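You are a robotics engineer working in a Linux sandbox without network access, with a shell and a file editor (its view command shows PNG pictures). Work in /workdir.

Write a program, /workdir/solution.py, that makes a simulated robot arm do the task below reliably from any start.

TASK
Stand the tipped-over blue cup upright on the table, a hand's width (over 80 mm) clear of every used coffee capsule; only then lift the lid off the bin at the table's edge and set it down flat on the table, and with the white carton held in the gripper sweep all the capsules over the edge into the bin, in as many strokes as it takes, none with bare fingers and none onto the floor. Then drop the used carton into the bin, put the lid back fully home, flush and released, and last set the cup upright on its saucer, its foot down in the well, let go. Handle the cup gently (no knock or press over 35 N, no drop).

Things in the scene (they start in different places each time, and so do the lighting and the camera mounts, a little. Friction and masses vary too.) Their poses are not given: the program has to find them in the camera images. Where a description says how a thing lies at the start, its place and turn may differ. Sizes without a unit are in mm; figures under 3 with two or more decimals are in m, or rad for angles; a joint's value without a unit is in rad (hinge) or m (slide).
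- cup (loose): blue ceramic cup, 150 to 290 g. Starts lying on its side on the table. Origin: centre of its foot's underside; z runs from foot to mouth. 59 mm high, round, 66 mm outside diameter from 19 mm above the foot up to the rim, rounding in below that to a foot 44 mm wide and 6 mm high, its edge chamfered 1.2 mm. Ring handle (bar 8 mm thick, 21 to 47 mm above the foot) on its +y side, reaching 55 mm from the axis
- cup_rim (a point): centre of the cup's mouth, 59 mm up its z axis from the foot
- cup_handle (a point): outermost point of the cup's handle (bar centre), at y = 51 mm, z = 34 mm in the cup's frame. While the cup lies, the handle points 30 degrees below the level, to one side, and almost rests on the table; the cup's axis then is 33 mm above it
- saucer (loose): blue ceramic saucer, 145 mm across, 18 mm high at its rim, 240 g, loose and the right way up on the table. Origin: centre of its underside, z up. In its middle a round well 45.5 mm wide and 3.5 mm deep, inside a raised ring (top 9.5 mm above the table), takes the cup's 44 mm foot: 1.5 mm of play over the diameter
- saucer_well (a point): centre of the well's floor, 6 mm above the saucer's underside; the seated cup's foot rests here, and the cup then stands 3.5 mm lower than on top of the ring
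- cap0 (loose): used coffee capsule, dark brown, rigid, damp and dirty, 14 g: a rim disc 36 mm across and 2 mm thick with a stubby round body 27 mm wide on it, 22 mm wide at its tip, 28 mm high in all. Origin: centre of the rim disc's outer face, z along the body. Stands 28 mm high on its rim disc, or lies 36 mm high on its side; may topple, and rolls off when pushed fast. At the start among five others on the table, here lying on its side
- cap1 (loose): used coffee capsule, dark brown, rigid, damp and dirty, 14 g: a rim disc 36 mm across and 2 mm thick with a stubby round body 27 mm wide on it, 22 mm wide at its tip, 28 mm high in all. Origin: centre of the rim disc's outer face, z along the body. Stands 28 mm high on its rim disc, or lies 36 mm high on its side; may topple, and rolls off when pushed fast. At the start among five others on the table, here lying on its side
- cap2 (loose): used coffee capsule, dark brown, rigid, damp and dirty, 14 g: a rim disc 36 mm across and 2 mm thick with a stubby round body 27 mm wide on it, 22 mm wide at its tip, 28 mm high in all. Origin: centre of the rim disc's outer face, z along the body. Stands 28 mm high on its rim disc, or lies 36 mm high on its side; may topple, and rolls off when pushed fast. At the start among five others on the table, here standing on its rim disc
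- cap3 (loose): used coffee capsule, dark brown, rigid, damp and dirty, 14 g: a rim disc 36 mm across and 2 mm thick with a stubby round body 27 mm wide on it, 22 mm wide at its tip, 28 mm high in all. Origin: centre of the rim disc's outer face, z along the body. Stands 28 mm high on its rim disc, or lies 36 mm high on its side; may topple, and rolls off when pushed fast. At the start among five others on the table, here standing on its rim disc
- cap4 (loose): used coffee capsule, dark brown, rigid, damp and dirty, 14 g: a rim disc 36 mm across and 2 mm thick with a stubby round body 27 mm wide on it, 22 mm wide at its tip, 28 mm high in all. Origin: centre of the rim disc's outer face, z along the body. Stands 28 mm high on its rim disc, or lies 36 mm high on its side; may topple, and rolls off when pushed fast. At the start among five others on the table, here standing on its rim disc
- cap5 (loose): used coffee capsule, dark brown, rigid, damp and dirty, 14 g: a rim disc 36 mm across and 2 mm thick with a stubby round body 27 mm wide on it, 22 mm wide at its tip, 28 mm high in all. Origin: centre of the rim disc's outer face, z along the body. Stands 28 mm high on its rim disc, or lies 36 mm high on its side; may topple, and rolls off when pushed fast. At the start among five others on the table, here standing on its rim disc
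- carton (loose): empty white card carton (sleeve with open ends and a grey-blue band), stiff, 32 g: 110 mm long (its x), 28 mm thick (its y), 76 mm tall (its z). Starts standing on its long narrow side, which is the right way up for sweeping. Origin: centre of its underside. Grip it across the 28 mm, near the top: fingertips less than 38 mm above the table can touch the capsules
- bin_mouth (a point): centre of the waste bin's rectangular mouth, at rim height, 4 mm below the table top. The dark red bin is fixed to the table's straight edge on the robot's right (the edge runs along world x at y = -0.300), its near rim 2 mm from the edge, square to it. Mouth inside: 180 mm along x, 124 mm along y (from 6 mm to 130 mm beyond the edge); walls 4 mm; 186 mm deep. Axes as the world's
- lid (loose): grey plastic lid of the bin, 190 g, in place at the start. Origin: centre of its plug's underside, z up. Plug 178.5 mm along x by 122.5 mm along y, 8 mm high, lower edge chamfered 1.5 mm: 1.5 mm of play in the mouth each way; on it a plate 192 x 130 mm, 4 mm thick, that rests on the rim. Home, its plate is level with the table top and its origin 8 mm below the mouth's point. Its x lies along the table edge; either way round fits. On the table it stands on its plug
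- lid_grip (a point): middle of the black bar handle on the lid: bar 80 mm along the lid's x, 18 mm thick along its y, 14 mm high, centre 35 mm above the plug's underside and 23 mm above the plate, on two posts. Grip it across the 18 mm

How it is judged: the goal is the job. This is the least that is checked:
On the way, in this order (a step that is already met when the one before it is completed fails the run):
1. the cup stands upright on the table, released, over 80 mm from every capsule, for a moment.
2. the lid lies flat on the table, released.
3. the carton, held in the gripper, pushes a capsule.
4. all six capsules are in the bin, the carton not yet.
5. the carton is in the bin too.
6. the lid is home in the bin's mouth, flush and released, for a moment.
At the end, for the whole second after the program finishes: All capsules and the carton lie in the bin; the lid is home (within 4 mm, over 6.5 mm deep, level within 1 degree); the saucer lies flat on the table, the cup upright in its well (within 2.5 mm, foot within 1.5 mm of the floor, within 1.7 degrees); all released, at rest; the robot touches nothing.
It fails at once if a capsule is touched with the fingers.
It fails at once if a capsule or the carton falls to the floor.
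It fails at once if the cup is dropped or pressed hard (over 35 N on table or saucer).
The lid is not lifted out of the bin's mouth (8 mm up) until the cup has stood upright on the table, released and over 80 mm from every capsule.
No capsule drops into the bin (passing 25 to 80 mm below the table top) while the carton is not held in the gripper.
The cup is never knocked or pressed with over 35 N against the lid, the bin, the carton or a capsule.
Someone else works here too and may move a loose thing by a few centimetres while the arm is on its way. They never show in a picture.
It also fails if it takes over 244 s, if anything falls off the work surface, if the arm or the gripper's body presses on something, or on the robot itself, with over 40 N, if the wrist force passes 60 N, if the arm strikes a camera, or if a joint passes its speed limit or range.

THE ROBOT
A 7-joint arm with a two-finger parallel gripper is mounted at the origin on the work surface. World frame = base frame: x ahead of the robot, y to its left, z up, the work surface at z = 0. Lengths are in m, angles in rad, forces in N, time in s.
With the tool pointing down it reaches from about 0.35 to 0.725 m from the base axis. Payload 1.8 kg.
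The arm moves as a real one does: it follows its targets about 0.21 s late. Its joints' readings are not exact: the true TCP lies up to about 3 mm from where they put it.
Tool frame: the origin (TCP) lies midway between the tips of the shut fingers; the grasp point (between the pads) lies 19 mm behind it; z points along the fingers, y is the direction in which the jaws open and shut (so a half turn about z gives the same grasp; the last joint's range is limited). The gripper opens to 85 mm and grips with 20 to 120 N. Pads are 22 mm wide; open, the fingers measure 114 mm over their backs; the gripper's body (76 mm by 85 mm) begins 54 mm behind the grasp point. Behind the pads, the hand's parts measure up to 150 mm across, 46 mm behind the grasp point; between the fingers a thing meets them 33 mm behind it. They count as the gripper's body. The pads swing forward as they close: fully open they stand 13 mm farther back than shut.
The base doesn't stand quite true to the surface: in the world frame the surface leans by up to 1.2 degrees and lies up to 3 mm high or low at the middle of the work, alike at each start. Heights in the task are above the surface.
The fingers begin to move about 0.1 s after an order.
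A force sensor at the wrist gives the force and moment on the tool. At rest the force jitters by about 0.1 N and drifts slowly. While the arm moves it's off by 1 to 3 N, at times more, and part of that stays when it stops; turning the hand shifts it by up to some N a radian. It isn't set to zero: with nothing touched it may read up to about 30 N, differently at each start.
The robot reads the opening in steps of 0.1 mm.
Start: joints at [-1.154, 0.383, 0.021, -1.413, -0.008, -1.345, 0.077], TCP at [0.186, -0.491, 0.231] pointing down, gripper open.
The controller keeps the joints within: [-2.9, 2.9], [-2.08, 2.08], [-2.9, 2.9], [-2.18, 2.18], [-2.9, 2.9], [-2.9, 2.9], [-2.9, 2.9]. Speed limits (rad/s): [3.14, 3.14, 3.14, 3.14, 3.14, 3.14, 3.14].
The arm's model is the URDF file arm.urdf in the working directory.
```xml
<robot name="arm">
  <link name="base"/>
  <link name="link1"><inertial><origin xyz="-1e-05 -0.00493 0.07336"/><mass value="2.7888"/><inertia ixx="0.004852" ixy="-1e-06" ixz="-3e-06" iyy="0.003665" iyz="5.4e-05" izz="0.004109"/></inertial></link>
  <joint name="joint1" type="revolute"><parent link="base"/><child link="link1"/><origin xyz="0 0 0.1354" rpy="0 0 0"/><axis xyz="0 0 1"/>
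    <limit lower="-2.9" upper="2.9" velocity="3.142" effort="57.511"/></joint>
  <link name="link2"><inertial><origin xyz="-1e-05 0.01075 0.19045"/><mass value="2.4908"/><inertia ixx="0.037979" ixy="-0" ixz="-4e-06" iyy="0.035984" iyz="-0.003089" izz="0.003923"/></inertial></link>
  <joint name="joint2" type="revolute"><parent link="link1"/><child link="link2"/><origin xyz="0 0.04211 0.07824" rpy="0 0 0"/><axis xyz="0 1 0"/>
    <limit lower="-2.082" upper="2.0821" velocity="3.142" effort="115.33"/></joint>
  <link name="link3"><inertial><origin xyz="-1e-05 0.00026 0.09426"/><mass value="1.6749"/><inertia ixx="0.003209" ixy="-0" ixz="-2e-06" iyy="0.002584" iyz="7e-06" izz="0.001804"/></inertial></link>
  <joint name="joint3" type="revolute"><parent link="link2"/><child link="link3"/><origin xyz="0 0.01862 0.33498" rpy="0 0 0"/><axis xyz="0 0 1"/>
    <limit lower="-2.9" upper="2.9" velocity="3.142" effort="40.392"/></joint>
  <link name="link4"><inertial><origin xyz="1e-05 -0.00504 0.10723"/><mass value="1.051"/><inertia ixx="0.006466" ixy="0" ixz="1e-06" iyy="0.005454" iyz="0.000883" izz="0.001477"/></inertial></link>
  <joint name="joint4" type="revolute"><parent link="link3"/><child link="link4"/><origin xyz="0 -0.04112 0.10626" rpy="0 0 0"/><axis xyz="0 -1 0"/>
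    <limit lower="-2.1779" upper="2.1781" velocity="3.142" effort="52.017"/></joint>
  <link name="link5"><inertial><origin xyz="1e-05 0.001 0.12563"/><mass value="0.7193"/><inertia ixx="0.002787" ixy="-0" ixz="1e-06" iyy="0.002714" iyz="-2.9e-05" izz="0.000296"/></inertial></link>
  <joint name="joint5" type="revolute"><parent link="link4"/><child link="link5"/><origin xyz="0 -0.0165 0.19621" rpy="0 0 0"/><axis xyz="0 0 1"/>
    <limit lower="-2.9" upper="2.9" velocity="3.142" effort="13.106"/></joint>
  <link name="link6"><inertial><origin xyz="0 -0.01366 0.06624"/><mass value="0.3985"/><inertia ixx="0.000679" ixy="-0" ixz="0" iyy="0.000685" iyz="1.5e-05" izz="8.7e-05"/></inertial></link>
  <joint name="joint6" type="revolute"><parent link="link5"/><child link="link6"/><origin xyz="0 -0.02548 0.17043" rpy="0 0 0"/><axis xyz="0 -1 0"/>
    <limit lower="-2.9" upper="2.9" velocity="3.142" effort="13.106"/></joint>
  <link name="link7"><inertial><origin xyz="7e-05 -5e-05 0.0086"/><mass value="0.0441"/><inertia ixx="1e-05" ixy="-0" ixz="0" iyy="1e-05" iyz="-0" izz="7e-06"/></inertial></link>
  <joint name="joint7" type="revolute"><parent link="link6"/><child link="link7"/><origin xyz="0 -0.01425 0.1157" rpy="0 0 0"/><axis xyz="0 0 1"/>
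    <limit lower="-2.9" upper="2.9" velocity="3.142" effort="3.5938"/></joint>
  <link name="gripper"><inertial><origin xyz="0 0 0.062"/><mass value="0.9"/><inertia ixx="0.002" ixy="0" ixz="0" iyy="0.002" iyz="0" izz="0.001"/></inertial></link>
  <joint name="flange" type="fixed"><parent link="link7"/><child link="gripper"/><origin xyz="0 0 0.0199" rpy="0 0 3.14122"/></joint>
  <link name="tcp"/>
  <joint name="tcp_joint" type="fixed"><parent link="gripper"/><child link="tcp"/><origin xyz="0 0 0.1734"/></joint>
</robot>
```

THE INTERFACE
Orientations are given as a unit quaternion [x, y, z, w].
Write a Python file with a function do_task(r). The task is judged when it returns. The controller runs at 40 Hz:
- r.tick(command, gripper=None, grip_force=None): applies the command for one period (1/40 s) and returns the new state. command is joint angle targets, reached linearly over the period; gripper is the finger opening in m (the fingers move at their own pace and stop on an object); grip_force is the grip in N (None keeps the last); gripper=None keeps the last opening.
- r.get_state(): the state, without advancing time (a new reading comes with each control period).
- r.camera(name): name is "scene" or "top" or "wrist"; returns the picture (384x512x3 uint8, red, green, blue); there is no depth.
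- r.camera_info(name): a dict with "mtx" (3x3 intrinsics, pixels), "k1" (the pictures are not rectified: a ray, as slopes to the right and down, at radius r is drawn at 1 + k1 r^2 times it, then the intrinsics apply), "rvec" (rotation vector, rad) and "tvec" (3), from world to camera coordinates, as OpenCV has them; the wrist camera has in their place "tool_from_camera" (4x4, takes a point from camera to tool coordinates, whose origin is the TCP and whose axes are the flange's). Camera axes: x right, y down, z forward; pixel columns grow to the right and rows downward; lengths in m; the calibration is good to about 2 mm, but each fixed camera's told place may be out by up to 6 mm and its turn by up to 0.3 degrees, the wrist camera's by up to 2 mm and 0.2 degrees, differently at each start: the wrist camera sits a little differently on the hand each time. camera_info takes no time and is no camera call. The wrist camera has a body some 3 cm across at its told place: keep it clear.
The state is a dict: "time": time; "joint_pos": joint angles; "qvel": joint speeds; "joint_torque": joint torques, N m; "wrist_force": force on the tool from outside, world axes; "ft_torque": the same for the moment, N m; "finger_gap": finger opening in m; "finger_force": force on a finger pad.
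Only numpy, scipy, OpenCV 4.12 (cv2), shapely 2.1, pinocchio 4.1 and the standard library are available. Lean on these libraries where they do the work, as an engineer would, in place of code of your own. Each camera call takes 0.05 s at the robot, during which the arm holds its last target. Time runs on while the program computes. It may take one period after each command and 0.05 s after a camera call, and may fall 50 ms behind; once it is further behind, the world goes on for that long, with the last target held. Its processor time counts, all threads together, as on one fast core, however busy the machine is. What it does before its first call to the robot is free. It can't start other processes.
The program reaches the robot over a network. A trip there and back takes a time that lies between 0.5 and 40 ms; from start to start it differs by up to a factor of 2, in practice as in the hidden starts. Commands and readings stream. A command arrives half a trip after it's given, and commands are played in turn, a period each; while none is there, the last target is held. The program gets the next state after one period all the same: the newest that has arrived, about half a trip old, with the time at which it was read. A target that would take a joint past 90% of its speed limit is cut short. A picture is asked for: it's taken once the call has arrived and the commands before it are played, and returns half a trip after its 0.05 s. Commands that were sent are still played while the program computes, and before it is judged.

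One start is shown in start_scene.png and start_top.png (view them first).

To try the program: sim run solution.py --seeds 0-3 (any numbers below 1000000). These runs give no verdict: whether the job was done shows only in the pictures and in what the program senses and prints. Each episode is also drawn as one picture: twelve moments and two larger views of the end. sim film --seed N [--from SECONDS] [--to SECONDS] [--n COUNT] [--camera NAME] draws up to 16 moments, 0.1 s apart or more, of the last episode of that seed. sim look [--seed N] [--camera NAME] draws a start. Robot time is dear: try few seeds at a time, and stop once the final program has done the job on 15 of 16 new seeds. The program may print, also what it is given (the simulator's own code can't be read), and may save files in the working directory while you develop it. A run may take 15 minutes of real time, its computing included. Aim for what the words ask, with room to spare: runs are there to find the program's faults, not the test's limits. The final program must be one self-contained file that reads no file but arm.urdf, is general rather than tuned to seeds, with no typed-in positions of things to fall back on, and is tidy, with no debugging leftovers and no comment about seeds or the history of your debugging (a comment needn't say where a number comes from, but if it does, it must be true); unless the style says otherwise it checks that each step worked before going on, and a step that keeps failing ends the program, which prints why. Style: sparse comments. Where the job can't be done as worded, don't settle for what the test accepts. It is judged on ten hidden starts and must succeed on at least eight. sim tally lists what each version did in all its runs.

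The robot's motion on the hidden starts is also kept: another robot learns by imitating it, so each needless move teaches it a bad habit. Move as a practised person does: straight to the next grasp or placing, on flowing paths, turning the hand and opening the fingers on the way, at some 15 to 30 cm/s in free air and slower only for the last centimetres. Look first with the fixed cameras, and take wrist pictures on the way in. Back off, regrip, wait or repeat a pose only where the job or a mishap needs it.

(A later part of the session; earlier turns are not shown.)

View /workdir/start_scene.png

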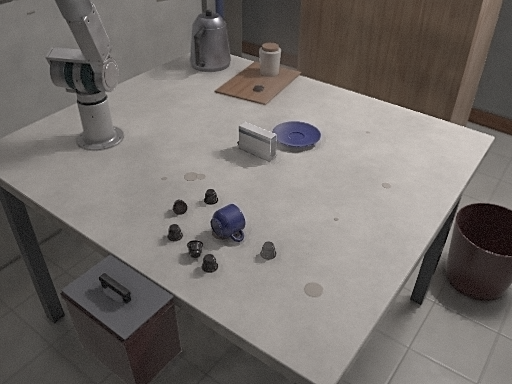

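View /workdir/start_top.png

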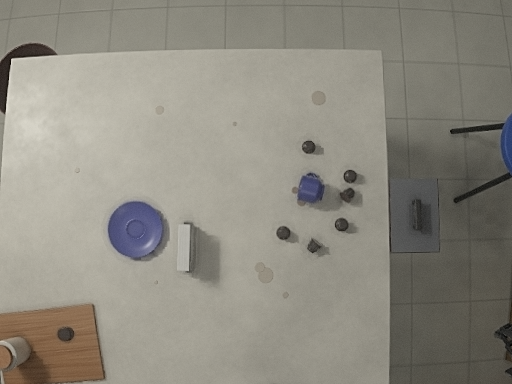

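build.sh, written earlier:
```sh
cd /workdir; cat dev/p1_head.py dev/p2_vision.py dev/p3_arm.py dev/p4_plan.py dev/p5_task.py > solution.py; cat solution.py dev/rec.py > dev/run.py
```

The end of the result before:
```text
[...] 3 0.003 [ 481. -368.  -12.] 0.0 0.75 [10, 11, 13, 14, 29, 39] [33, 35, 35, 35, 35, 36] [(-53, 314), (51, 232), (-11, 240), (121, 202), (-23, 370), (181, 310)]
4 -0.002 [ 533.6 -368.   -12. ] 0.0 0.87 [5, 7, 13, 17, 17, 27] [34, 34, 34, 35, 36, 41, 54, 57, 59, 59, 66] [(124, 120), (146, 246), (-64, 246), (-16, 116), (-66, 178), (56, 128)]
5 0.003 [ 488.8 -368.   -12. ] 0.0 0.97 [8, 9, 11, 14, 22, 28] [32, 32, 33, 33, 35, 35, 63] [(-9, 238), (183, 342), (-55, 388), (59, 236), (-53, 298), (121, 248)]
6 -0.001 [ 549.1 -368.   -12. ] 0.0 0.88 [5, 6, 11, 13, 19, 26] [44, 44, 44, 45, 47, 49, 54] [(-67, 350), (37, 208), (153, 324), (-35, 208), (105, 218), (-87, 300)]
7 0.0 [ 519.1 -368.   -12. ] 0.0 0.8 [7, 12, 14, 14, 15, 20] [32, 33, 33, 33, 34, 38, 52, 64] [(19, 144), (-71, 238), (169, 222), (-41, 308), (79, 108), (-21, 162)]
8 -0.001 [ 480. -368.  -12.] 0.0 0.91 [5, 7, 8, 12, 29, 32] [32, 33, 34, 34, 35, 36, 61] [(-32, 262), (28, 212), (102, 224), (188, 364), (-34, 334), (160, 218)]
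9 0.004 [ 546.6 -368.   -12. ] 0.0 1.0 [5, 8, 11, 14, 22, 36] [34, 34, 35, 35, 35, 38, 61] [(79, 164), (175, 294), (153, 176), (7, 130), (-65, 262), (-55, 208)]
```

```bash
cd /workdir; python3 - <<'E'
s=open("dev/p2_vision.py").read()
s=s.replace("    rim = cv2.dilate(ratio, disc(7.7) - np.pad(disc(6.5), 1))\n","")
s=s.replace('''        lightest_on_rim = rim[max(v - 2, 0):v + 3, max(u - 2, 0):u + 3].min()
        found.append(Capsule(centre + step * (np.array([u, v]) - half), lightest_on_rim - darkest, darkest))
''','''        place = centre + step * (np.array([u, v]) - half)
        found.append(Capsule(place, out_of_round(view, place), darkest))
''')
s=s.replace('''def find_capsules''','''def out_of_round(view, place):
    """How far (m) the outline of a dark patch strays from a circle."""
    rays, radii = lathe([(1, 0)], 32), np.arange(0.008, 0.025, 0.0005)
    samples = view.project(np.r_[place, 0.006] + rays[:, None] * radii[:, None]).astype(np.float32)
    profile = np.log(cv2.remap(view.grey, samples, None, cv2.INTER_LINEAR) + 5)
    edge = radii[3 + np.argmax(profile[:, 6:] - profile[:, :-6], axis=1)]
    circle = rays + UP
    return np.percentile(np.abs(edge - circle @ np.linalg.lstsq(circle, edge, rcond=None)[0]), 70)


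def find_capsules''')
open("dev/p2_vision.py","w").write(s)
E
sed -i 's/c.lying\*100/c.lying*1e4/' dev/cls.py; python3 dev/cls.py | cut -d'[' -f3
```

```text
6, 6, 7, 10, 14, 20] 
6, 7, 7, 11, 26, 34] 
5, 7, 8, 9, 17, 37] 
7, 7, 7, 9, 23, 29] 
5, 5, 6, 7, 14, 22] 
4, 6, 7, 7, 13, 36] 
5, 6, 7, 7, 22, 36] 
5, 6, 6, 9, 22, 24] 
5, 5, 6, 6, 14, 28] 
5, 5, 7, 8, 14, 23]
```

```bash
cd /workdir; python3 - <<'E'
s=open("dev/p2_vision.py").read()
s=s.replace("Capsule(place, out_of_round(view, place), darkest)","Capsule(place, out_of_round(view, place) > 0.0011, darkest)")
s=s.replace('''def track_lid(''','''def track_saucer(view, guess):
    return locate_saucer(view, guess[:2, 3])


def track_lying_cup(view, guess):
    yaw = np.arctan2(guess[1, 2], guess[0, 2])
    side = np.sign(np.cross(guess[:3, 2], guess[:3, 1])[2])
    shapes = [lying_cup(0, 0, yaw + change, side) for change in np.radians([-24, -12, 0, 12, 24])]
    shapes += [lying_cup(0, 0, yaw + change, s) for change, s in ((0, -side), (np.pi, side), (np.pi, -side))]
    return locate_cup([view], shapes, apply(guess, UP * CUP_H / 2)[:2])


def track_standing_cup(view, guess):
    shapes = [turn(z=yaw_of(guess) + change) for change in np.radians([-30, -15, 0, 15, 30])]
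    return locate_cup([view], shapes, guess[:2, 3])


def track_lid(''')
open("dev/p2_vision.py","w").write(s)

s=open("dev/p3_arm.py").read()
a=s.index("    def look(")
s=s[:a]+'''    def look(self, name, masked=True):
        """Take a picture, by default with the arm itself masked out."""
        before = self.state
        picture = self.robot.camera(name)
        self.state = after = self.robot.get_state()
        share = 1 - 0.05 / max(after["time"] - before["time"], 0.05)
        q = (1 - share) * np.array(before["joint_pos"]) + share * np.array(after["joint_pos"])
        tool = self.kinematics.forward(q)
        view = self.lenses[name].view(picture, tool @ self.mounts[name] if name == "wrist" else self.mounts[name], tool)
        if not masked:
            return view
        half = before["finger_gap"] / 2
        tip = -0.013 * (2 * half / FULLY_OPEN) ** 2.5
        for side in (-1, 1):
            pad = box((-0.012, 0.012), side * np.array([half, half + 0.014]), (tip - 0.04, tip))
            links = box((-0.02, 0.02), side * np.array([half - 0.006, half + 0.034]), (-0.085, tip - 0.038))
            for part in (pad, links):
                view.cover(apply(tool, part), 7 if name == "wrist" else 1)
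        if name != "wrist":
            view.cover(apply(tool, box((-0.04, 0.095), (-0.043, 0.043), (-0.18, -0.07))), 1)
            joints = self.kinematics.joint_points(q)
            for a, b, radius in zip(joints[2:], joints[3:], (0.075, 0.075, 0.055, 0.045, 0.055)):
                ball = radius * lathe([(0.7, -0.7), (1, 0), (0.7, 0.7)], 8)
                view.cover(np.vstack([a + ball, b + ball]), 1)
        return view


'''
s=s.replace('''    def advance(self):''','''    def remaining(self):
        points = [self.target[:3, 3]] + [way.pose[:3, 3] for way in self.path]
        return np.linalg.norm(np.diff(points, axis=0), axis=1).sum()

    def advance(self):''')
s=s.replace("FAST, APPROACH, CLOSE_IN, TOUCH, SWEEP = 0.28, 0.16, 0.08, 0.014, 0.075","FAST, APPROACH, CLOSE_IN, TOUCH = 0.28, 0.18, 0.08, 0.014\nSWEEP_STANDING, SWEEP_LYING = 0.10, 0.065")
open("dev/p3_arm.py","w").write(s)

s=open("dev/p4_plan.py").read()
a=s.index("def spread_out")
s=s[:a]+'''def spread_out(offsets):
    """Where capsules at these offsets along the carton (ascending) end up once they have jostled into one row."""
    offsets = list(offsets)
    for _ in range(6):
        for i in range(len(offsets) - 1):
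            overlap = max(0.0, offsets[i] + 2 * CAPSULE_R - offsets[i + 1]) / 2
            offsets[i] -= overlap
            offsets[i + 1] += overlap
    return offsets


def lanes(capsules, heading):
    """The ways of setting the carton down behind up to three capsules: (lane, face position, indices, offsets)."""
    places = np.array([c.place for c in capsules])
    across = (places @ (np.cos(heading), np.sin(heading))).tolist()
    along = (places @ (np.sin(heading), -np.cos(heading))).tolist()
    order = sorted(range(len(capsules)), key=lambda i: -along[i])
    for lane in np.arange(min(across) - 0.036, max(across) + 0.04, 0.006).tolist():
        swath = [i for i in order if abs(across[i] - lane) < CARTON_L / 2 + CAPSULE_R + 0.008]
        for count in range(1, min(3, len(swath)) + 1):
            face = along[swath[count - 1]] - CAPSULE_R - 0.014
            if count == len(swath) or along[swath[count]] < face - CARTON_W - CAPSULE_R - 0.012:
                moved = sorted(swath[:count], key=lambda i: across[i])
                yield lane, face, moved, [across[i] - lane for i in moved]


def rate_stroke(heading, lane, offsets, lying, mouth_x):
    """The worth of pushing capsules over the edge along a lane, and where the face has to stop. None if unsafe.

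    A lying capsule rolls along the face as it is pushed, so it needs the middle of both carton and mouth.
    """
    sin, cos = float(np.sin(heading)), float(np.cos(heading))
    row = spread_out(offsets)
    stop = (max((lane + s) * sin for s in (row[0] - 0.015, row[-1] + 0.015)) - EDGE_Y + 0.012) / cos
    worth = -0.3 * heading ** 2
    for first, s, rolls in zip(offsets, row, lying):
        aim = (lane + s - sin * (EDGE_Y - 0.005)) / cos - mouth_x
        if abs(aim) > MOUTH_L / 2 - 0.032:
            return None
        off_centre = max(abs(first), abs(s))
        if rolls:
            overshoot = abs(aim) + 0.055 / cos - MOUTH_L / 2
            worth += 1 - 0.7 * (off_centre / 0.022) ** 2 - 0.4 * (aim / 0.025) ** 2 - 40 * max(overshoot, 0)
        else:
            worth += (1 if off_centre < 0.041 else -1.5) - 0.2 * (s / 0.04) ** 2 - 0.2 * (aim / 0.058) ** 2
    return (worth, stop) if min(map(abs, row)) < 0.041 else None


def rate_gathering(heading, lane, face, offsets, mouth_x):
    """The same for a stroke along the edge that brings a single capsule in front of the bin."""
    sin, cos = np.sin(heading), np.cos(heading)
    across = lane + offsets[0]
    along = (mouth_x - across * cos) / sin
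    if len(offsets) > 1 or abs(offsets[0]) > 0.036 or along < face + 0.06:
        return None
    room = across * sin - along * cos - EDGE_Y
    return (-1.5 - 20 * abs(offsets[0]) - 20 * abs(room - 0.1), along - CAPSULE_R) if room > 0.03 else None


def plan_stroke(capsules, mouth_x, obstacles):
    """The stroke that delivers most capsules safely; failing that, one that gathers a stray."""
    options = []
    for heading in np.radians([*range(-55, 56, 5), -115, -100, -85, -70, 70, 85, 100, 115]).tolist():
        for lane, face, moved, offsets in lanes(capsules, heading):
            if abs(heading) < STEEPEST:
                rating = rate_stroke(heading, lane, offsets, [capsules[i].lying for i in moved], mouth_x)
            else:
                rating = rate_gathering(heading, lane, face, offsets, mouth_x)
            if rating:
                options.append((*rating, heading, lane, face, moved))
    for _, stop, heading, lane, face, moved in sorted(options, key=lambda o: -o[0]):
        frame = turn(z=heading)
        start, end = apply(frame, np.array([(lane, -face, 0), (lane, -stop, 0)]))[:, :2]
        swept = footprint(frame, box(lane + np.array([-0.063, 0.063]), (CARTON_W - face, -stop), (0,)))
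        if (all(REACH[0] - 0.01 < np.linalg.norm(p) < REACH[1] + 0.03 for p in (start, end))
                and all(swept.distance(o.shape) > 0.012 for o in obstacles)):
            return Stroke(heading, start, end, moved)
    raise Failure("no safe stroke reaches the remaining capsules")


'''
s=s.replace('Obstacle = namedtuple("Obstacle", "shape height")','Obstacle = namedtuple("Obstacle", "shape height")\nSTEEPEST = np.radians(60)')
s=s.replace("shapely.multipoints(capsules))","capsules.shape)").replace("0.055 + 0.08 + CAPSULE_R + 0.03","CUP_REACH + CUP_CLEARANCE + 0.03")
open("dev/p4_plan.py","w").write(s)
s=open("dev/p1_head.py").read()
s=s.replace("CUP_R, CUP_H = 0.033, 0.059","CUP_R, CUP_H, CUP_REACH, CUP_CLEARANCE = 0.033, 0.059, 0.055, 0.080")
open("dev/p1_head.py","w").write(s)
E
cat > dev/p5_task.py <<'E'
# ---------------------------------------------------------------- the job

ATTEMPTS = 3
MAX_STROKES = 14
CARTON_GRIP_Z, LID_GRIP_Z, CUP_GRIP_Z = 0.052, 0.020, 0.024
CARTON_OPENING, LID_OPENING = 0.052, 0.042
SWEEP_GAP = 0.003


def top_grasp(thing, height):
    """Straight down on a thing, jaws across its x axis, with the camera on the side away from the base."""
    return hand_down(*thing[:2, 3], height, nearest_turn(yaw_of(thing), bearing(thing) / 2))


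def standing_grasp(cup):
    """Straight down on the cup, with the hand turned as little as its handle allows."""
    square = nearest_turn(yaw_of(cup) + np.pi / 2, bearing(cup))
    return hand_down(*cup[:2, 3], CUP_GRIP_Z, np.clip(bearing(cup), square - 0.6, square + 0.6))


def levelled(pose, z):
    return flat(*pose[:2, 3], z, yaw_of(pose))


def require(thing, name):
    if thing is None:
        raise Failure(f"the {name} cannot be found")
    return thing


class Job:
    def __init__(self, robot):
        self.arm = arm = Arm(robot)
        top, scene = arm.look("top"), arm.look("scene")
        error = edge_error(top)
        arm.mounts["top"] = shift(y=-error) @ arm.mounts["top"]
        top.projection = top.projection @ shift(y=error)
        shapes = [lying_cup(0, 0, yaw, side) for yaw in np.radians(range(0, 360, 15)) for side in (1, -1)]
        self.cup = require(locate_cup([top, scene], shapes), "cup")
        self.saucer = require(locate_saucer(top), "saucer")
        self.carton = require(find_carton(top), "carton")
        self.home = self.lid = require(find_lid_on_bin(top), "lid")
        top.cover(apply(self.carton, block(CARTON_L + 0.02, CARTON_W + 0.02, 0, CARTON_H)))
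        self.capsules = find_capsules(top, self.cup[:2, 3], 0.25)[:CAPSULE_COUNT]
        if len(self.capsules) < CAPSULE_COUNT:
            raise Failure(f"only {len(self.capsules)} capsules can be seen")
        self.lightest_capsule = self.capsules[-1].shade + 0.1
        clutter = shapely.points(find_clutter(top))
        known = shapely.union_all([o.shape for o in self.obstacles("cup", "saucer", "carton", "capsules")])
        self.clutter = shapely.multipoints(clutter[shapely.distance(clutter, known) > 0.03])

    # -------- what is where

    def obstacles(self, *names):
        makers = {
            "cup": lambda: Obstacle(footprint(self.cup, np.vstack([CUP_BODY[::4], CUP_HANDLE])), 2 * CUP_R),
            "saucer": lambda: Obstacle(footprint(self.saucer, SAUCER_RIM[::5]), SAUCER_H),
            "carton": lambda: Obstacle(footprint(self.carton, CARTON_TOP), CARTON_H),
            "lid": lambda: Obstacle(footprint(self.lid, LID_PLATE), BAR_Z + BAR_H / 2),
            "capsules": lambda: Obstacle(shapely.MultiPoint([c.place for c in self.capsules]).buffer(CAPSULE_R, 2),
                                         2 * CAPSULE_R),
            "clutter": lambda: Obstacle(self.clutter, 0.2)}
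        return [o for o in (makers[name]() for name in names) if not o.shape.is_empty]

    def sweep_zone(self):
        mouth = [(self.home[0, 3] + side * MOUTH_L / 4, EDGE_Y) for side in (-1, 1)]
        return shapely.MultiPoint([c.place for c in self.capsules] + mouth).convex_hull.buffer(0.075, 3)

    def update(self, view, **trackers):
        """Look for things near where they were; one that does not show keeps its pose."""
        for name, tracker in trackers.items():
            seen = tracker(view, getattr(self, name))
            if seen is not None:
                setattr(self, name, seen)

    def update_capsules(self, top, expected):
        """Look for the capsules; those expected where the arm hides the table are taken to be still there."""
        for pose, points in ((self.carton, CARTON_BODY), (self.lid, LID_PLATE), (self.lid, LID_BAR)):
            top.cover(apply(pose, points), 2)
        found = [c for c in find_capsules(top, np.array([self.home[0, 3] + 0.03, EDGE_Y + 0.25]), 0.29)
                 if c.shade < self.lightest_capsule and not shapely.dwithin(shapely.Point(c.place), self.clutter, 0.04)]
        for capsule in expected:
            u, v = np.round(top.project(np.r_[capsule.place, CAPSULE_R])).astype(int)
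            if not top.clear[v, u] and all(np.linalg.norm(c.place - capsule.place) > 0.025 for c in found):
                found.append(capsule)
        self.capsules = found[:CAPSULE_COUNT]

    def measure_in_hand(self, thing, view, parts, yaw_sigma):
        """A thing's pose in the shut hand. The jaws have only moved it sideways, so only that is measured anew."""
        before = inv(view.tool) @ thing
        after = inv(view.tool) @ fit_outline(view, parts, thing, 0.002, yaw_sigma)[0]
        after[[0, 2], 3] = before[[0, 2], 3]
        return after if abs(after[1, 3]) < 0.005 else shift(y=-before[1, 3]) @ before

    # -------- moves

    def rise(self, level=0.13):
        """The first way of a move with an empty hand: up and out of whatever it was at."""
        target = self.arm.target
        return [] if target[2, 3] > level - 0.02 else [Way(at_height(target, level), APPROACH, 0.06)]

    def carry_over(self, goal, hang, radius, names):
        """Ways up and across to above a goal, for a load that hangs below the TCP and reaches out by a radius."""
        start = self.arm.target
        line = shapely.LineString([start[:2, 3], goal[:2, 3]])
        tallest = max([o.height for o in self.obstacles(*names) if o.shape.distance(line) < radius + 0.03] + [0.03])
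        level = tallest + hang + 0.035
        return [Way(at_height(start, level), APPROACH, 0.045), Way(at_height(goal, level), FAST, 0.045)]

    def reach(self, name, tracker, grasp_for, clear, lead, direction):
        """Go to grasp a thing, correcting from wrist pictures on the way in.

        `clear` is how far before the grasp the fingers are still clear of the thing.
        """
        arm = self.arm

        def grasp():
            return grasp_for(getattr(self, name))

        def ways():
            return [Way(shift(*direction * (clear + 0.075)) @ grasp(), FAST, 0.06),
                    Way(shift(*direction * clear) @ grasp(), APPROACH), Way(grasp(), CLOSE_IN)]

        arm.plan(*lead, *ways())
        arm.run(lambda: arm.remaining() < clear + 0.075)
        self.update(arm.look("wrist"), **{name: tracker})
        arm.plan(*ways()[0 if arm.remaining() > clear + 0.08 else 1:])
        for _ in range(2 * ATTEMPTS):
            arm.run(lambda: len(arm.path) == 1)
            before, seen = grasp(), tracker(arm.look("wrist"), getattr(self, name))
            if seen is None:
                arm.plan(ways()[0])
                arm.arrive(0.01)
                self.update(arm.look("wrist"), **{name: tracker})
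            else:
                setattr(self, name, seen)
                if distance(before, grasp()) < 0.005 and np.linalg.norm(rotation_between(before, grasp())) < 0.2:
                    arm.plan(ways()[2])
                    arm.arrive(0.006)
                    return
            arm.plan(*ways()[1:])
        raise Failure(f"the wrist camera cannot fix the {name}")

    def pick(self, name, tracker, grasp_for, width, opening, force, clear, lead, direction=UP, meanwhile=None):
        """Reach for a thing and grip it. Returns what `meanwhile` worked out while the fingers shut."""
        arm = self.arm
        for _ in range(ATTEMPTS):
            arm.opening = opening
            self.reach(name, tracker, grasp_for, clear, lead, direction)
            arm.start_grip(force)
            result = meanwhile and meanwhile()
            if arm.finish_grip(width):
                return result
            arm.start_release(opening)
            arm.finish_release(width)
            lead = []
        raise Failure(f"the {name} cannot be gripped")

    def set_down(self, name, lead, goal, width, opening):
        """Set what the hand holds on the table and let go of it."""
        height = self.arm.touch_down(lead, goal, 0.005, 3.5)
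        if not self.arm.holds(width) or abs(height) > 0.005:
            raise Failure(f"the {name} did not come down squarely on the table")
        self.arm.start_release(opening)
        self.arm.finish_release(width)

    # -------- steps

    def plan_standing(self):
        """Where, and turned how, to stand the cup so that the arm gets there easily and the hand has room."""
        arm, zone = self.arm, self.sweep_zone()
        start = arm.target
        tool_in_cup = inv(at_height(self.cup, CUP_R)) @ start
        fixed, capsules = self.obstacles("saucer", "carton", "clutter"), self.obstacles("capsules")
        lid_spot = Obstacle(footprint(choose_lid_spot(self.home, zone, fixed), LID_PLATE), PLATE_Z)
        unturned = np.arctan2(start[1, 1], start[0, 1]) - np.arctan2(tool_in_cup[1, 1], tool_in_cup[0, 1])
        for spot in cup_spots(self.cup, self.saucer, capsules[0], zone, fixed + [lid_spot])[:16]:
            options = []
            for change in np.radians(range(-100, 101, 25)):
                cup = flat(*spot, 0, unturned + change)
                goal = cup @ tool_in_cup
                if min(hand_clearance(goal @ shift(z=-back), fixed + capsules) for back in (0, 0.04)) > 0.025:
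                    travel = arm.kinematics.travel([start, at_height(goal, 0.15), goal], arm.q)
                    options.append((travel + 0.3 * abs(change), cup, goal))
            cost, *poses = min(options, key=lambda o: o[0], default=[np.inf])
            if cost < 4.5:
                return poses
        raise Failure("there is no free place to stand the cup")

    def stand_cup(self):
        around = self.obstacles("carton", "clutter")
        direction = UP - 0.5 * lying_grasp(self.cup, around)[:3, 2]
        standing, goal = self.pick("cup", track_lying_cup, lambda cup: lying_grasp(cup, around), 2 * CUP_R, FULLY_OPEN,
                                   26, 0.045, [], direction / np.linalg.norm(direction), self.plan_standing)
        self.set_down("cup", self.carry_over(goal, 0.05, 0.15, ("carton", "capsules")), goal, 2 * CUP_R, FULLY_OPEN)
        self.cup = standing

    def survey_from_bin(self):
        """With the hand on the lid: align the top camera, check on the cup and choose a place for the lid."""
        arm = self.arm
        arm.mounts["top"] = shift(*self.lid[:2, 3] - self.home[:2, 3]) @ arm.mounts["top"]
        self.home = levelled(self.lid, LID_HOME_Z)
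        top = arm.look("top")
        self.cup = require(track_standing_cup(top, self.cup), "standing cup")
        self.update(top, carton=track_carton, saucer=track_saucer)
        self.update_capsules(top, self.capsules)
        cup, capsules = self.obstacles("cup", "capsules")
        if cup.shape.distance(capsules.shape) < CUP_CLEARANCE:
            raise Failure("the cup is not clear of the capsules")
        return choose_lid_spot(self.home, self.sweep_zone(), self.obstacles("cup", "saucer", "carton", "clutter"))

    def open_bin(self):
        arm = self.arm
        away = raised(arm.target @ shift(z=-0.055), 0.025)
        arm.plan(Way(away, APPROACH))
        arm.run(lambda: arm.remaining() < 0.03)
        lead = [Way(away, APPROACH, 0.025), Way(at_height(away, 0.15), FAST, 0.06)]
        arm.plan(*lead, Way(top_grasp(self.lid, 0.1)))
        arm.run(lambda: arm.target[2, 3] > 0.13)
        spot = self.pick("lid", track_lid, lambda lid: top_grasp(lid, LID_HOME_Z + LID_GRIP_Z), BAR_W, LID_OPENING, 50,
                         0.032, [], meanwhile=self.survey_from_bin)
        goal = top_grasp(spot, LID_GRIP_Z)
        lead = self.carry_over(goal, LID_GRIP_Z, 0.115, ("cup", "carton", "capsules"))
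        self.set_down("lid", [Way(raised(arm.target, 0.012), 0.06), *lead], goal, BAR_W, CARTON_OPENING)
        self.lid = spot

    def make_stroke(self, stroke):
        """Set the carton down behind the capsules, push, and end above the bin, out of the top camera's way."""
        arm = self.arm
        start, end = (flat(*face, CARTON_GRIP_Z + SWEEP_GAP, stroke.heading) @ shift(y=CARTON_W / 2) @ turn(x=np.pi)
                      for face in (stroke.start, stroke.end))
        speed = SWEEP_LYING if any(self.capsules[i].lying for i in stroke.moved) else SWEEP_STANDING
        lead = self.carry_over(start, CARTON_GRIP_Z - 0.01, 0.06, ("cup", "lid", "capsules"))
        lifted = raised(end, 0.05)
        aside = lifted.copy()
        aside[1, 3] = min(aside[1, 3], EDGE_Y - 0.035 - 0.03 * abs(np.sin(stroke.heading)))
        arm.plan(*lead, Way(raised(start, 0.02), APPROACH), Way(start, CLOSE_IN),
                 Way(start @ shift(y=0.008), speed / 2), Way(end, speed), Way(lifted, APPROACH, 0.02), Way(aside))
        arm.arrive(0.02)
        if not arm.holds(CARTON_W):
            raise Failure("the carton slipped out of the fingers")

    def sweep(self):
        arm = self.arm
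        self.pick("carton", track_carton, lambda carton: top_grasp(carton, CARTON_GRIP_Z), CARTON_W, CARTON_OPENING, 30,
                  0.034, self.rise(0.14), meanwhile=lambda: self.update_capsules(arm.look("top"), self.capsules))
        for _ in range(MAX_STROKES):
            stroke = plan_stroke(self.capsules, self.home[0, 3], self.obstacles("cup", "saucer", "lid", "clutter"))
            self.make_stroke(stroke)
            top = arm.look("top")
            self.carton = top.tool @ turn(x=np.pi) @ shift(z=-CARTON_GRIP_Z)
            self.update(top, lid=track_lid)
            self.update_capsules(top, [c for i, c in enumerate(self.capsules) if i not in stroke.moved])
            if not self.capsules:
                return
        raise Failure("capsules remain on the table")

    def drop_carton(self):
        arm = self.arm
        over = hand_down(*self.home[:2, 3], CARTON_GRIP_Z + 0.015, 0.0)
        arm.plan(Way(over, APPROACH, 0.01), Way(at_height(over, 0.03), APPROACH))
        arm.arrive(0.025)
        arm.start_release(LID_OPENING)
        arm.finish_release(CARTON_W)
        arm.wait(0.1)

    def close_bin(self):
        arm = self.arm
        self.pick("lid", track_lid, lambda lid: top_grasp(lid, LID_GRIP_Z), BAR_W, LID_OPENING, 50, 0.032, self.rise())
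        hand = hand_down(0, 0, 0, 0)
        held = hand @ self.measure_in_hand(at_height(self.lid, 0), arm.look("wrist"), LID_PARTS, 0.2)
        home = flat(*self.home[:3, 3], nearest_turn(yaw_of(self.home), yaw_of(held)))
        goal = home @ inv(levelled(held, held[2, 3])) @ hand
        lead = self.carry_over(goal, LID_GRIP_Z, 0.115, ("cup",))
        for miss in [(0, 0), (0.002, 0), (-0.002, 0), (0, 0.002), (0, -0.002), (0.004, 0), (-0.004, 0)]:
            if arm.touch_down(lead, shift(*miss) @ goal, 0.011, 10.0) < 0.0012:
                break
            lead = []
        else:
            raise Failure("the lid does not go home")
        self.lid = self.home
        arm.start_release(FULLY_OPEN)
        self.update(arm.look("top"), cup=track_standing_cup, saucer=track_saucer)
        arm.finish_release(BAR_W)

    def seat_cup(self):
        arm = self.arm
        self.pick("cup", track_standing_cup, standing_grasp, 2 * CUP_R, FULLY_OPEN, 26, 0.04, self.rise())
        in_hand = self.measure_in_hand(at_height(self.cup, 0), arm.look("wrist", masked=False), CUP_PARTS, 1e-4)
        yaw = yaw_of(arm.target)
        hand = hand_down(0, 0, 0, np.clip(bearing(self.saucer), yaw - 0.3, yaw + 0.3))

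        def goal(height=0.0):
            return shift(*np.r_[self.saucer[:2, 3], WELL_Z + height] - (hand @ in_hand)[:3, 3]) @ hand

        def saucer_confirmed():
            view, before = arm.look("wrist"), self.saucer
            for part in (CUP_BODY, CUP_HANDLE):
                view.cover(apply(view.tool @ in_hand, part), 8)
            self.update(view, saucer=track_saucer)
            return self.saucer is not before and distance(self.saucer, before) < 0.004

        arm.plan(Way(raised(arm.target, 0.08), APPROACH, 0.05), Way(goal(0.075), FAST, 0.04), Way(goal(0.022), CLOSE_IN))
        arm.run(lambda: arm.remaining() < 0.04)
        saucer_confirmed()
        for miss in [(0, 0), (0, 0), (0.002, 0), (0, 0.002), (-0.002, 0), (0, -0.002)]:
            for _ in range(ATTEMPTS):
                arm.plan(Way(goal(0.022), CLOSE_IN))
                arm.run()
                if saucer_confirmed():
                    break
            else:
                raise Failure("the wrist camera cannot fix the saucer")
            if arm.touch_down([], shift(*miss) @ goal(), RING_Z - WELL_Z + 0.003, 4.0) < 0.0013:
                break
        else:
            raise Failure("the cup's foot does not go into the well")
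        arm.start_release(FULLY_OPEN)
        arm.finish_release(2 * CUP_R)
        arm.plan(Way(raised(arm.target, 0.07), APPROACH))
        arm.arrive()


def do_task(r):
    try:
        job = Job(r)
        job.stand_cup()
        job.open_bin()
        job.sweep()
        job.drop_carton()
        job.close_bin()
        job.seat_cup()
    except Failure as failure:
        print(f"Stopped: {failure}.")
E
python3 - <<'E'
s=open("/workdir/dev/rec.py").read()
s=s.replace('    if isinstance(p,np.ndarray): return str','    if isinstance(p,list) and p and isinstance(p[0],Capsule): return " ".join(f"{c.place[0]*1e3:.0f},{c.place[1]*1e3:.0f}{\'L\' if c.lying else \'\'}/{c.shade*100:.0f}" for c in p)\n    if isinstance(p,list) and p: return _f(p[0])\n    if isinstance(p,np.ndarray): return str')
s=s.replace("def look(s,n):\n        v=lk(s,n);","def look(s,n,**k):\n        v=lk(s,n,**k);")
s=s.replace("    try:_task(rob)",'''    if SNAP:
        st=Arm.step;cnt=[0]
        def step(s):
            st(s);cnt[0]+=1
            if s.holds(CARTON_W) and s.opening==0 and s.pose[2,3]<.058 and cnt[0]%14==0:
                v=lk(s,"scene",masked=False);_R.setdefault("snaps",[]).append((s.state["time"],v.image,v.projection,v.tool))
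        Arm.step=step
    try:_task(rob)''').replace("_task=do_task","_task=do_task;SNAP=True")
open("/workdir/dev/rec.py","w").write(s)
s=open("/workdir/dev/offline.py").read()
s=s.replace("goal=j.plan_standing(inv(g)@j.cup)","cup,goal=j.plan_standing()").replace("j.cup=goal@inv(g)@j.cup","j.cup=cup").replace("len(s.moved),","''.join('L' if c[i].lying else 's' for i in s.moved),").replace("c=np.delete(c,s.moved,0)","c=[x for i,x in enumerate(c) if i not in s.moved]")
open("/workdir/dev/offline.py","w").write(s)
E
sh dev/build.sh; python3 dev/offline.py | grep -v lean && sim run dev/run.py --seeds 1-4
```

```text
     [(0, 'ss', 38), (-40, 'L', 38), (15, 'ssL', 23)]
     [(5, 'sLs', 36), (-35, 'ss', 29), (-85, 'L', 17)]
     [(-30, 'sL', 20), (-5, 'L', 13), (15, 'sss', 12)]
     [(-5, 'ss', 21), (5, 'sL', 28), (-25, 'Ls', 12)]
     [(15, 'sss', 22), (-40, 's', 17), (-25, 'L', 13), (-30, 'L', 6)]
     [(-5, 'ss', 39), (10, 'Ls', 41), (-25, 'Ls', 21)]
     [(0, 'ss', 24), (15, 'Ls', 22), (-20, 'Ls', 12)]
     [(-40, 'sL', 26), (-5, 'Ls', 14), (10, 'ss', 9)]
     [(5, 'sLs', 22), (-20, 's', 18), (-35, 'L', 15), (-25, 's', 7)]
seed 1: ran (66.73 s, 0.17 s of it while the program computed)
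  peaks (forces smoothed over 0.04 s; joint_speed as a share of its limit): {'wrist_N': 12.03, 'joint_speed': 0.44}
  printed:
    data/run_346.821.pkl
       0.0 v1 s locate_cup [602.7 -40.4  33. ] 13.8 (201ms) m=0.7
       0.0 v1 s locate_saucer [441.5 338.1  -0.8] 0.0 (12ms) m=1.0
       0.0 v1 s find_carton [493.1 124.1  -0. ] 19.2 (171ms) m=1.0
       0.0 v1 s find_lid_on_bin [ 519.4 -368.   -12. ] 0.0 (32ms) m=0.71
       0.0 v1 s find_capsules 493,-70/34 495,-10L/35 711,52L/35 693,-84/35 557,-128/36 627,-104/36 (36ms) 
       2.5 v2 w locate_cup [608.6 -36.3  32.7] 14.0 (24ms) m=0.86
       3.0 v3 w locate_cup [606.5 -38.   31.5] 13.5 (35ms) m=0.93
       3.9 v3 w choose_lid_spot [680. 200.   0.] 0.0 (157ms) 
       3.9 v3 w plan_standing [595. 355.   0.] -39.5 (239ms) 
       4.2 v3 w finish_grip True (16ms) gap=65.1 f=32
       8.0 v3 w touch_down 1.11 (187ms) dF=[-0.  -0.8  3.2]
      11.2 v4 w track_lid [ 519.4 -369.2  -14. ] -0.2 (26ms) m=0.71
      11.6 v5 w track_lid [ 518.9 -366.4  -13. ] -0.2 (20ms) m=0.88
      12.4 v6 t locate_cup [591.2 357.2  -0. ] -39.5 (37ms) m=0.75
      12.4 v6 t track_carton [492.7 125.8  -0. ] 19.1 (7ms) m=1.0
      12.4 v6 t locate_saucer [441.  339.8  -0.8] 0.0 (12ms) m=1.0
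      12.4 v6 t find_capsules 493,-68/34 711,54L/35 495,-10L/35 691,-84/35 627,-102/36 555,-126/36 343,-176L/45 335,-204L/51 (40ms) 
      12.4 v6 t choose_lid_spot [680. 220.   0.] 0.0 (181ms) 
      12.8 v6 t finish_grip True (13ms) gap=16.9 f=52
      17.2 v6 t touch_down 1.31 (243ms) dF=[-0.4  1.3  3.7]
      18.6 v7 w track_carton [494.5 127.8  -0. ] 18.6 (12ms) m=0.95
      19.1 v8 w track_carton [493.8 126.9  -0.9] 18.6 (12ms) m=1.0
      19.9 v9 t find_capsules 691,-82/35 493,-68/35 707,52L/35 495,-10L/35 625,-102/36 555,-126/36 609,10L/61 (69ms) 
      20.2 v9 t finish_grip True (15ms) gap=27.4 f=31
      20.2 v9 t plan_stroke h=5 [503.1  22.8] [ 532.8 -316.7] [1, 3, 5] (38ms) 
      28.2 v10 t track_lid [678.1 219.6   0.9] -0.0 (28ms) m=0.75
      28.2 v10 t find_capsules 711,54L/35 691,-84/35 627,-102/36 259,-162L/41 275,-138L/45 293,-116L/53 265,-102L/59 (48ms) 
      28.2 v10 t plan_stroke h=-35 [691.4 -45.3] [ 490.5 -332.3] [2, 1] (32ms) 
      34.8 v11 t track_lid [678.  219.5   1.7] -0.1 (16ms) m=0.73
      34.8 v11 t find_capsules 711,54L/35 259,-126L/46 (39ms) 
      34.8 v11 t plan_stroke h=-30 [726.9  81.7] [ 495.3 -319.5] [0] (7ms) 
      46.3 v12 t track_lid [677.8 219.3   2.3] -0.0 (12ms) m=0.77
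      46.3 v12 t find_capsules 259,-118L/48 (34ms) 
      50.0 v13 w track_lid [680.4 223.7  -6. ] -0.2 (12ms) m=0.66
      50.5 v14 w track_lid [679.4 222.1  -2. ] -0.1 (16ms) m=0.91
      51.6 v14 w finish_grip True (15ms) gap=16.9 f=53
      51.6 v15 w measure_in_hand [-0.3 -1.6 21. ] 0.0 (24ms) m=0.33
      56.5 v15 w touch_down -0.28 (266ms) dF=[-2.1  2.4 10.4]
      56.5 v16 t locate_cup [591.3 357.2  -0. ] -39.5 (32ms) m=0.75
      56.5 v16 t locate_saucer [441.  339.5  -0.8] 0.0 (8ms) m=1.0
      59.7 v17 w locate_cup [593.4 357.7   0.3] -39.5 (32ms) m=0.83
      60.2 v18 w locate_cup [593.6 358.1   0.2] -39.5 (32ms) m=0.77
      61.4 v18 w finish_grip True (16ms) gap=65.8 f=30
      61.4 v19 w measure_in_hand [-0.4 -1.5 25.1] 70.6 (20ms) m=0.7
      62.4 v20 w locate_saucer None (12ms) m=0.7
      62.9 v21 w locate_saucer [441.8 338.5  -1.1] -0.0 (24ms) m=1.0
      64.3 v21 w touch_down -0.02 (77ms) dF=[-1.4 -1.4  5.1]
seed 2: ran (43.66 s, 0.25 s of it while the program computed)
  peaks (forces smoothed over 0.04 s; joint_speed as a share of its limit): {'wrist_N': 7.13, 'joint_speed': 0.49}; upsets: ['carton was moved 19 mm at 6.6 s']
  printed:
    Stopped: no safe stroke reaches the remaining capsules.
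    data/run_333.036.pkl
       0.0 v1 s locate_cup [578.3 -87.1  33. ] -29.0 (184ms) m=0.81
       0.0 v1 s locate_saucer [428.3 303.5  -0.4] -0.0 (12ms) m=1.0
       0.0 v1 s find_carton [448.3 137.2  -0.1] 17.2 (168ms) m=1.0
       0.0 v1 s find_lid_on_bin [ 552.1 -368.   -12. ] 0.0 (32ms) m=0.94
       0.0 v1 s find_capsules 494,-133/32 610,-173/32 466,-51/33 682,-99L/33 488,19/33 562,-147L/40 568,-85L/65 574,-121L/65 (32ms) 
       2.4 v2 w locate_cup None (12ms) m=0.94
       2.8 v3 w locate_cup [571.2 -84.6  29.5] -29.0 (36ms) m=0.88
       2.9 v4 w locate_cup [571.1 -85.   30.4] -28.7 (32ms) m=0.92
       3.9 v4 w choose_lid_spot [700.  80.   0.] -25.0 (147ms) 
       3.9 v4 w plan_standing [565. 235.   0.] -6.7 (203ms) 
       4.2 v4 w finish_grip True (16ms) gap=65.3 f=32
       7.9 v4 w touch_down 2.17 (185ms) dF=[-0.1 -1.   5.6]
      10.7 v5 w track_lid [ 539.8 -369.6  -12.2] -0.2 (28ms) m=0.78
      11.1 v6 w track_lid [ 539.7 -369.3  -15. ] -0.2 (21ms) m=0.89
      11.9 v7 t locate_cup [559.3 235.8  -0. ] -6.7 (32ms) m=0.81
      11.9 v7 t track_carton [452.7 126.8  -0.1] 17.1 (8ms) m=1.0
      11.9 v7 t locate_saucer [416.2 302.3  -0.5] 0.0 (4ms) m=1.0
      11.9 v7 t find_capsules 598,-174/32 482,-136/32 670,-100L/33 452,-54/33 476,16/33 550,-148L/39 358,-186L/48 552,198L/60 386,234L/61 346,-212L/65 592,-58L/65 570,-80L/65 (36ms) 
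      11.9 v7 t choose_lid_spot [680.  80.   0.] -25.0 (151ms) 
      12.3 v7 t finish_grip True (10ms) gap=16.9 f=53
      15.9 v7 t touch_down 0.90 (178ms) dF=[-0.5  0.7  5.2]
      17.4 v8 w track_carton [455.7 128.4   0.2] 16.7 (20ms) m=0.91
      17.8 v9 w track_carton [454.6 127.6  -2.8] 16.6 (12ms) m=1.0
      18.6 v10 t find_capsules 598,-174/32 482,-136/33 452,-52/33 670,-100L/33 476,16/35 550,-148L/40 (64ms) 
      18.9 v10 t finish_grip True (14ms) gap=27.4 f=31
      18.9 v10 t plan_stroke h=-30 [687.4 -73.3] [ 535.8 -335.8] [0, 3] (28ms) 
      27.0 v11 t track_lid [678.3  78.5   0.5] -24.8 (24ms) m=0.96
      27.0 v11 t find_capsules 482,-136/32 476,16/34 452,-54/34 548,-148L/39 280,-172L/51 302,-140L/55 550,200L/57 388,232L/60 548,172L/63 592,-58L/65 570,-80L/66 (48ms) 
      27.0 v11 t plan_stroke h=-5 [ 566.6 -117.5] [ 549.3 -314.7] [3] (20ms) 
      32.7 v12 t track_lid [678.2  78.5   1. ] -24.8 (16ms) m=0.96
      32.7 v12 t find_capsules 482,-136/32 476,16/33 452,-54L/34 280,-160L/52 306,-130L/56 550,200L/57 390,232L/59 418,228L/61 280,-118L/61 546,172L/64 592,-58L/65 570,-80L/66 (58ms) 
      32.7 v12 t plan_stroke h=15 [439.1  39.3] [ 537.1 -326.3] [2, 0, 1] (24ms) 
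      42.2 v13 t track_lid [678.2  78.4   1.3] -24.7 (12ms) m=0.96
      42.2 v13 t find_capsules 284,-138L/47 550,200L/56 384,234L/59 414,228L/61 546,172L/64 592,-58L/65 570,-80L/65 (32ms) 
seed 3: ran (63.73 s, 0.24 s of it while the program computed)
  peaks (forces smoothed over 0.04 s; joint_speed as a share of its limit): {'wrist_N': 11.99, 'joint_speed': 0.47}; upsets: ['carton was moved 25 mm at 2.5 s']
  printed:
    data/run_347.086.pkl
       0.0 v1 s locate_cup [ 580.2 -114.    33. ] -0.1 (125ms) m=0.82
       0.0 v1 s locate_saucer [446.4 372.7  -0.7] 0.0 (6ms) m=1.0
       0.0 v1 s find_carton [462.1 175.4  -0. ] 14.7 (104ms) m=1.0
       0.0 v1 s find_lid_on_bin [ 533.6 -368.   -12. ] 0.0 (24ms) m=0.87
       0.0 v1 s find_capsules 680,-54L/33 658,-180/34 470,-54/34 518,-184/35 468,-122/35 590,-172L/42 (20ms) 
       2.3 v2 w locate_cup [ 565.3 -104.7   33.2] -21.7 (36ms) m=0.62
       2.7 v3 w locate_cup [ 575.7 -112.5   32.2] -4.0 (36ms) m=0.93
       3.0 v4 w locate_cup [ 576.  -112.6   32.4] -3.8 (23ms) m=0.95
       3.9 v4 w choose_lid_spot [660. 100.   0.] 0.0 (172ms) 
       3.9 v4 w plan_standing [595. 250.   0.] -6.8 (229ms) 
       4.3 v4 w finish_grip True (14ms) gap=65.1 f=31
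       8.0 v4 w touch_down 0.50 (157ms) dF=[0.2 0.2 3.6]
      10.8 v5 w track_lid [ 528.4 -370.8  -13.3] -0.2 (20ms) m=0.77
      11.3 v6 w track_lid [ 528.1 -367.9  -12.4] -0.2 (20ms) m=0.89
      12.1 v7 t locate_cup [590.  251.7  -0. ] -6.8 (40ms) m=1.0
      12.1 v7 t track_carton [444.  197.1  -0. ] 14.8 (24ms) m=1.0
      12.1 v7 t locate_saucer [440.8 373.   -0.9] 0.0 (8ms) m=1.0
      12.1 v7 t find_capsules 674,-54L/34 464,-54/34 652,-180/34 512,-184/34 462,-122/35 584,-172L/40 338,-176L/55 572,232L/56 326,-202L/62 392,174L/63 460,182L/63 554,210L/65 (40ms) 
      12.1 v7 t choose_lid_spot [620. 100.   0.] 0.0 (128ms) 
      12.4 v7 t finish_grip True (10ms) gap=16.9 f=53
      16.3 v7 t touch_down 0.99 (197ms) dF=[0.1 0.8 5.3]
      17.7 v8 w track_carton None (49ms) m=0.13
      18.1 v9 w track_carton [447.3 196.9   1. ] 14.2 (20ms) m=1.0
      18.9 v10 t find_capsules 674,-54L/34 652,-180/34 464,-54/34 512,-184/35 462,-122/36 584,-172L/41 (48ms) 
      19.3 v10 t finish_grip True (12ms) gap=27.4 f=31
      19.3 v10 t plan_stroke h=15 [454.4 -23.5] [ 535.2 -325. ] [4, 2, 3] (20ms) 
      25.2 v11 t track_lid [618.9 100.8  -0.8] 0.3 (28ms) m=0.96
      25.2 v11 t find_capsules 674,-52L/34 652,-180/34 584,-172L/41 268,-128L/56 572,230L/57 552,210L/66 (47ms) 
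      25.2 v11 t plan_stroke h=-40 [ 691.5 -171.3] [ 552.1 -337.4] [1] (32ms) 
      29.8 v12 t track_lid [619.  100.8  -1.6] 0.3 (8ms) m=0.92
      29.8 v12 t find_capsules 676,-52L/34 582,-172L/40 572,230L/57 282,-188L/62 298,-164L/65 270,-162L/65 554,208L/66 (40ms) 
      29.8 v12 t plan_stroke h=-20 [ 593.1 -141.9] [ 529.3 -317.1] [1] (24ms) 
      35.2 v13 t track_lid [619.2 100.9  -2.2] 0.3 (15ms) m=0.93
      35.2 v13 t find_capsules 674,-52L/34 572,230L/57 268,-130L/57 552,210L/65 (47ms) 
      35.2 v13 t plan_stroke h=-30 [705.7 -33.3] [ 535.3 -328.5] [0] (11ms) 
      44.0 v14 t track_lid [619.4 100.9  -2.8] 0.3 (8ms) m=0.92
      44.0 v14 t find_capsules 268,-158L/54 572,230L/57 284,-134L/64 554,208L/66 (40ms) 
      47.3 v15 w track_lid [619.6 101.9  -2.5] -0.2 (66ms) m=0.37
      47.7 v16 w track_lid [619.9 100.5  -0.8] 0.0 (20ms) m=0.84
      48.8 v16 w finish_grip True (16ms) gap=16.9 f=53
      48.8 v17 w measure_in_hand [-0.6 -0.3 20.7] -0.0 (23ms) m=0.33
      53.3 v17 w touch_down -0.26 (228ms) dF=[-1.2  2.   8.2]
      53.3 v18 t locate_cup [590.1 251.8  -0.1] -6.8 (52ms) m=1.0
      53.3 v18 t locate_saucer [440.9 373.   -0.9] 0.0 (8ms) m=1.0
      56.2 v19 w locate_cup [593.3 253.1   0.5] -36.8 (28ms) m=0.71
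      56.6 v20 w locate_cup [593.7 251.2   1. ] -6.8 (28ms) m=0.85
      57.0 v21 w locate_cup [593.8 251.4   1. ] -6.8 (32ms) m=0.84
      58.2 v21 w finish_grip True (15ms) gap=64.9 f=31
      58.2 v22 w measure_in_hand [-0.2 -0.3 24.8] 55.7 (20ms) m=0.91
      59.4 v23 w locate_saucer [444.1 371.2   0.1] 0.0 (20ms) m=1.0
      59.9 v24 w locate_saucer [444.  371.1  -1.3] -0.0 (24ms) m=1.0
      61.3 v24 w touch_down -0.04 (70ms) dF=[-0.6  0.2  5.3]
seed 4: ran (69.88 s, 0.38 s of it while the program computed)
  peaks (forces smoothed over 0.04 s; joint_speed as a share of its limit): {'wrist_N': 14.33, 'joint_speed': 0.49}
  printed:
    data/run_340.933.pkl
       0.0 v1 s locate_cup [543.7 -13.   32.9] -17.1 (168ms) m=1.0
       0.0 v1 s locate_saucer [537.5 369.5  -1.1] -0.0 (8ms) m=1.0
       0.0 v1 s find_carton [455.1 212.7  -0. ] 40.1 (170ms) m=1.0
       0.0 v1 s find_lid_on_bin [ 481. -368.  -12.] 0.0 (35ms) m=0.79
       0.0 v1 s find_capsules 430,13/33 532,-69/35 602,-99L/35 470,-61/35 460,69L/35 662,9/36 (32ms) 
       2.6 v2 w locate_cup None (24ms) m=0.79
       3.0 v3 w locate_cup [546.4 -11.2  31.1] -18.2 (28ms) m=0.91
       4.0 v3 w choose_lid_spot [660. 180.   0.] -25.0 (134ms) 
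       4.0 v3 w plan_standing [400. 445.   0.] -46.2 (308ms) 
       4.3 v3 w finish_grip True (15ms) gap=65.1 f=31
       8.4 v3 w touch_down 0.26 (175ms) dF=[-0.5 -1.   4.3]
      11.9 v4 w track_lid [ 482.8 -368.3  -17.5] -0.1 (16ms) m=0.74
      12.3 v5 w track_lid [ 483.9 -368.7  -16.4] -0.1 (16ms) m=0.97
      13.1 v6 t locate_cup [400.6 442.8  -0. ] -46.2 (50ms) m=1.0
      13.1 v6 t track_carton [458.  212.1  -0. ] 40.1 (8ms) m=1.0
      13.1 v6 t locate_saucer [540.4 368.7  -1.1] -0.0 (12ms) m=1.0
      13.1 v6 t find_capsules 432,14/32 664,10/35 536,-68/36 462,68L/36 608,-100L/36 474,-62/37 320,-178L/38 304,-202L/42 270,-128L/48 302,-156L/53 244,-114L/56 292,-228L/64 (52ms) 
      13.1 v6 t choose_lid_spot [660. 180.   0.] -25.0 (183ms) 
      13.4 v6 t finish_grip True (12ms) gap=16.9 f=53
      17.4 v6 t touch_down 0.80 (213ms) dF=[0.4 0.6 4.9]
      18.8 v7 w track_carton None (44ms) m=0.25
      19.2 v8 w track_carton [457.8 215.7   0.3] 40.6 (36ms) m=0.43
      20.0 v9 t find_capsules 432,12/35 462,68L/35 610,-100L/36 474,-62/36 536,-68/37 666,10/37 (66ms) 
      20.3 v9 t finish_grip True (14ms) gap=27.4 f=31
      20.3 v9 t plan_stroke h=-5 [512.2 -33.2] [ 487.4 -316.4] [3, 4] (22ms) 
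      25.9 v10 t track_lid [661.4 175.4   1.2] -25.2 (32ms) m=0.79
      25.9 v10 t find_capsules 432,14/34 664,10/35 462,68L/35 610,-100L/36 242,-114L/38 224,-136L/41 224,-80L/46 254,-88L/50 226,-164L/63 568,26L/64 (56ms) 
      25.9 v10 t plan_stroke h=5 [456.2  99.6] [ 492.4 -313.6] [0, 2] (76ms) 
      36.2 v11 t track_lid [661.3 175.3   2.4] -25.3 (12ms) m=0.79
      36.2 v11 t find_capsules 664,10/35 610,-100L/36 224,-130L/37 244,-110L/39 228,-76L/47 256,-84L/49 226,-158L/55 568,26L/65 (44ms) 
      36.2 v11 t plan_stroke h=-35 [698.5  24.8] [ 445.2 -336.9] [0, 1] (36ms) 
      46.8 v12 t track_lid [661.  175.2   3.3] -25.3 (8ms) m=0.68
      46.8 v12 t find_capsules 230,-116L/47 568,26L/66 (40ms) 
      50.4 v13 w track_lid [660.7 183.4  -5.6] -25.1 (14ms) m=0.77
      50.9 v14 w track_lid [659.3 180.1  -4. ] -25.0 (16ms) m=0.63
      52.0 v14 w finish_grip True (15ms) gap=16.9 f=53
      52.0 v15 w measure_in_hand [-0.4 -0.2 20.8] 0.0 (24ms) m=0.36
      55.9 v15 w touch_down 5.03 (213ms) dF=[-2.2  3.6  8. ]
      57.5 v15 w touch_down 3.79 (86ms) dF=[-0.7  1.9  4.3]
      59.3 v15 w touch_down -0.30 (96ms) dF=[-0.3  1.9  8.5]
      59.4 v16 t locate_cup [400.7 442.7  -0. ] -46.2 (32ms) m=0.92
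      59.4 v16 t locate_saucer [540.5 368.8  -1.1] -0.0 (8ms) m=1.0
      62.9 v17 w locate_cup [399.1 446.   -1.4] -46.2 (32ms) m=0.8
      63.4 v18 w locate_cup [399.4 447.2  -1.1] -46.2 (28ms) m=0.76
      64.5 v18 w finish_grip True (17ms) gap=65.0 f=31
      64.5 v19 w measure_in_hand [-0.3 -0.2 24.9] 94.5 (20ms) m=0.72
      65.6 v20 w locate_saucer [538.2 371.   -2.8] -0.0 (24ms) m=1.0
      66.1 v21 w locate_saucer [538.  371.5  -3. ] -0.0 (20ms) m=1.0
      67.5 v21 w touch_down 0.14 (77ms) dF=[-0.   0.3  4.8]
seed 1 drawn, picture: /workdir/pics/film_16_1.png
seed 2 drawn, picture: /workdir/pics/film_16_2.png
seed 3 drawn, picture: /workdir/pics/film_16_3.png
seed 4 drawn, picture: /workdir/pics/film_16_4.png
4 run
Traceback (most recent call last):
  File "/workdir/dev/offline.py", line 14, in <module>
    t=time.time();cup,goal=j.plan_standing();t=time.time()-t
                           ~~~~~~~~~~~~~~~^^
  File "<string>", line 1046, in plan_standing
Failure: there is no free place to stand the cup
```

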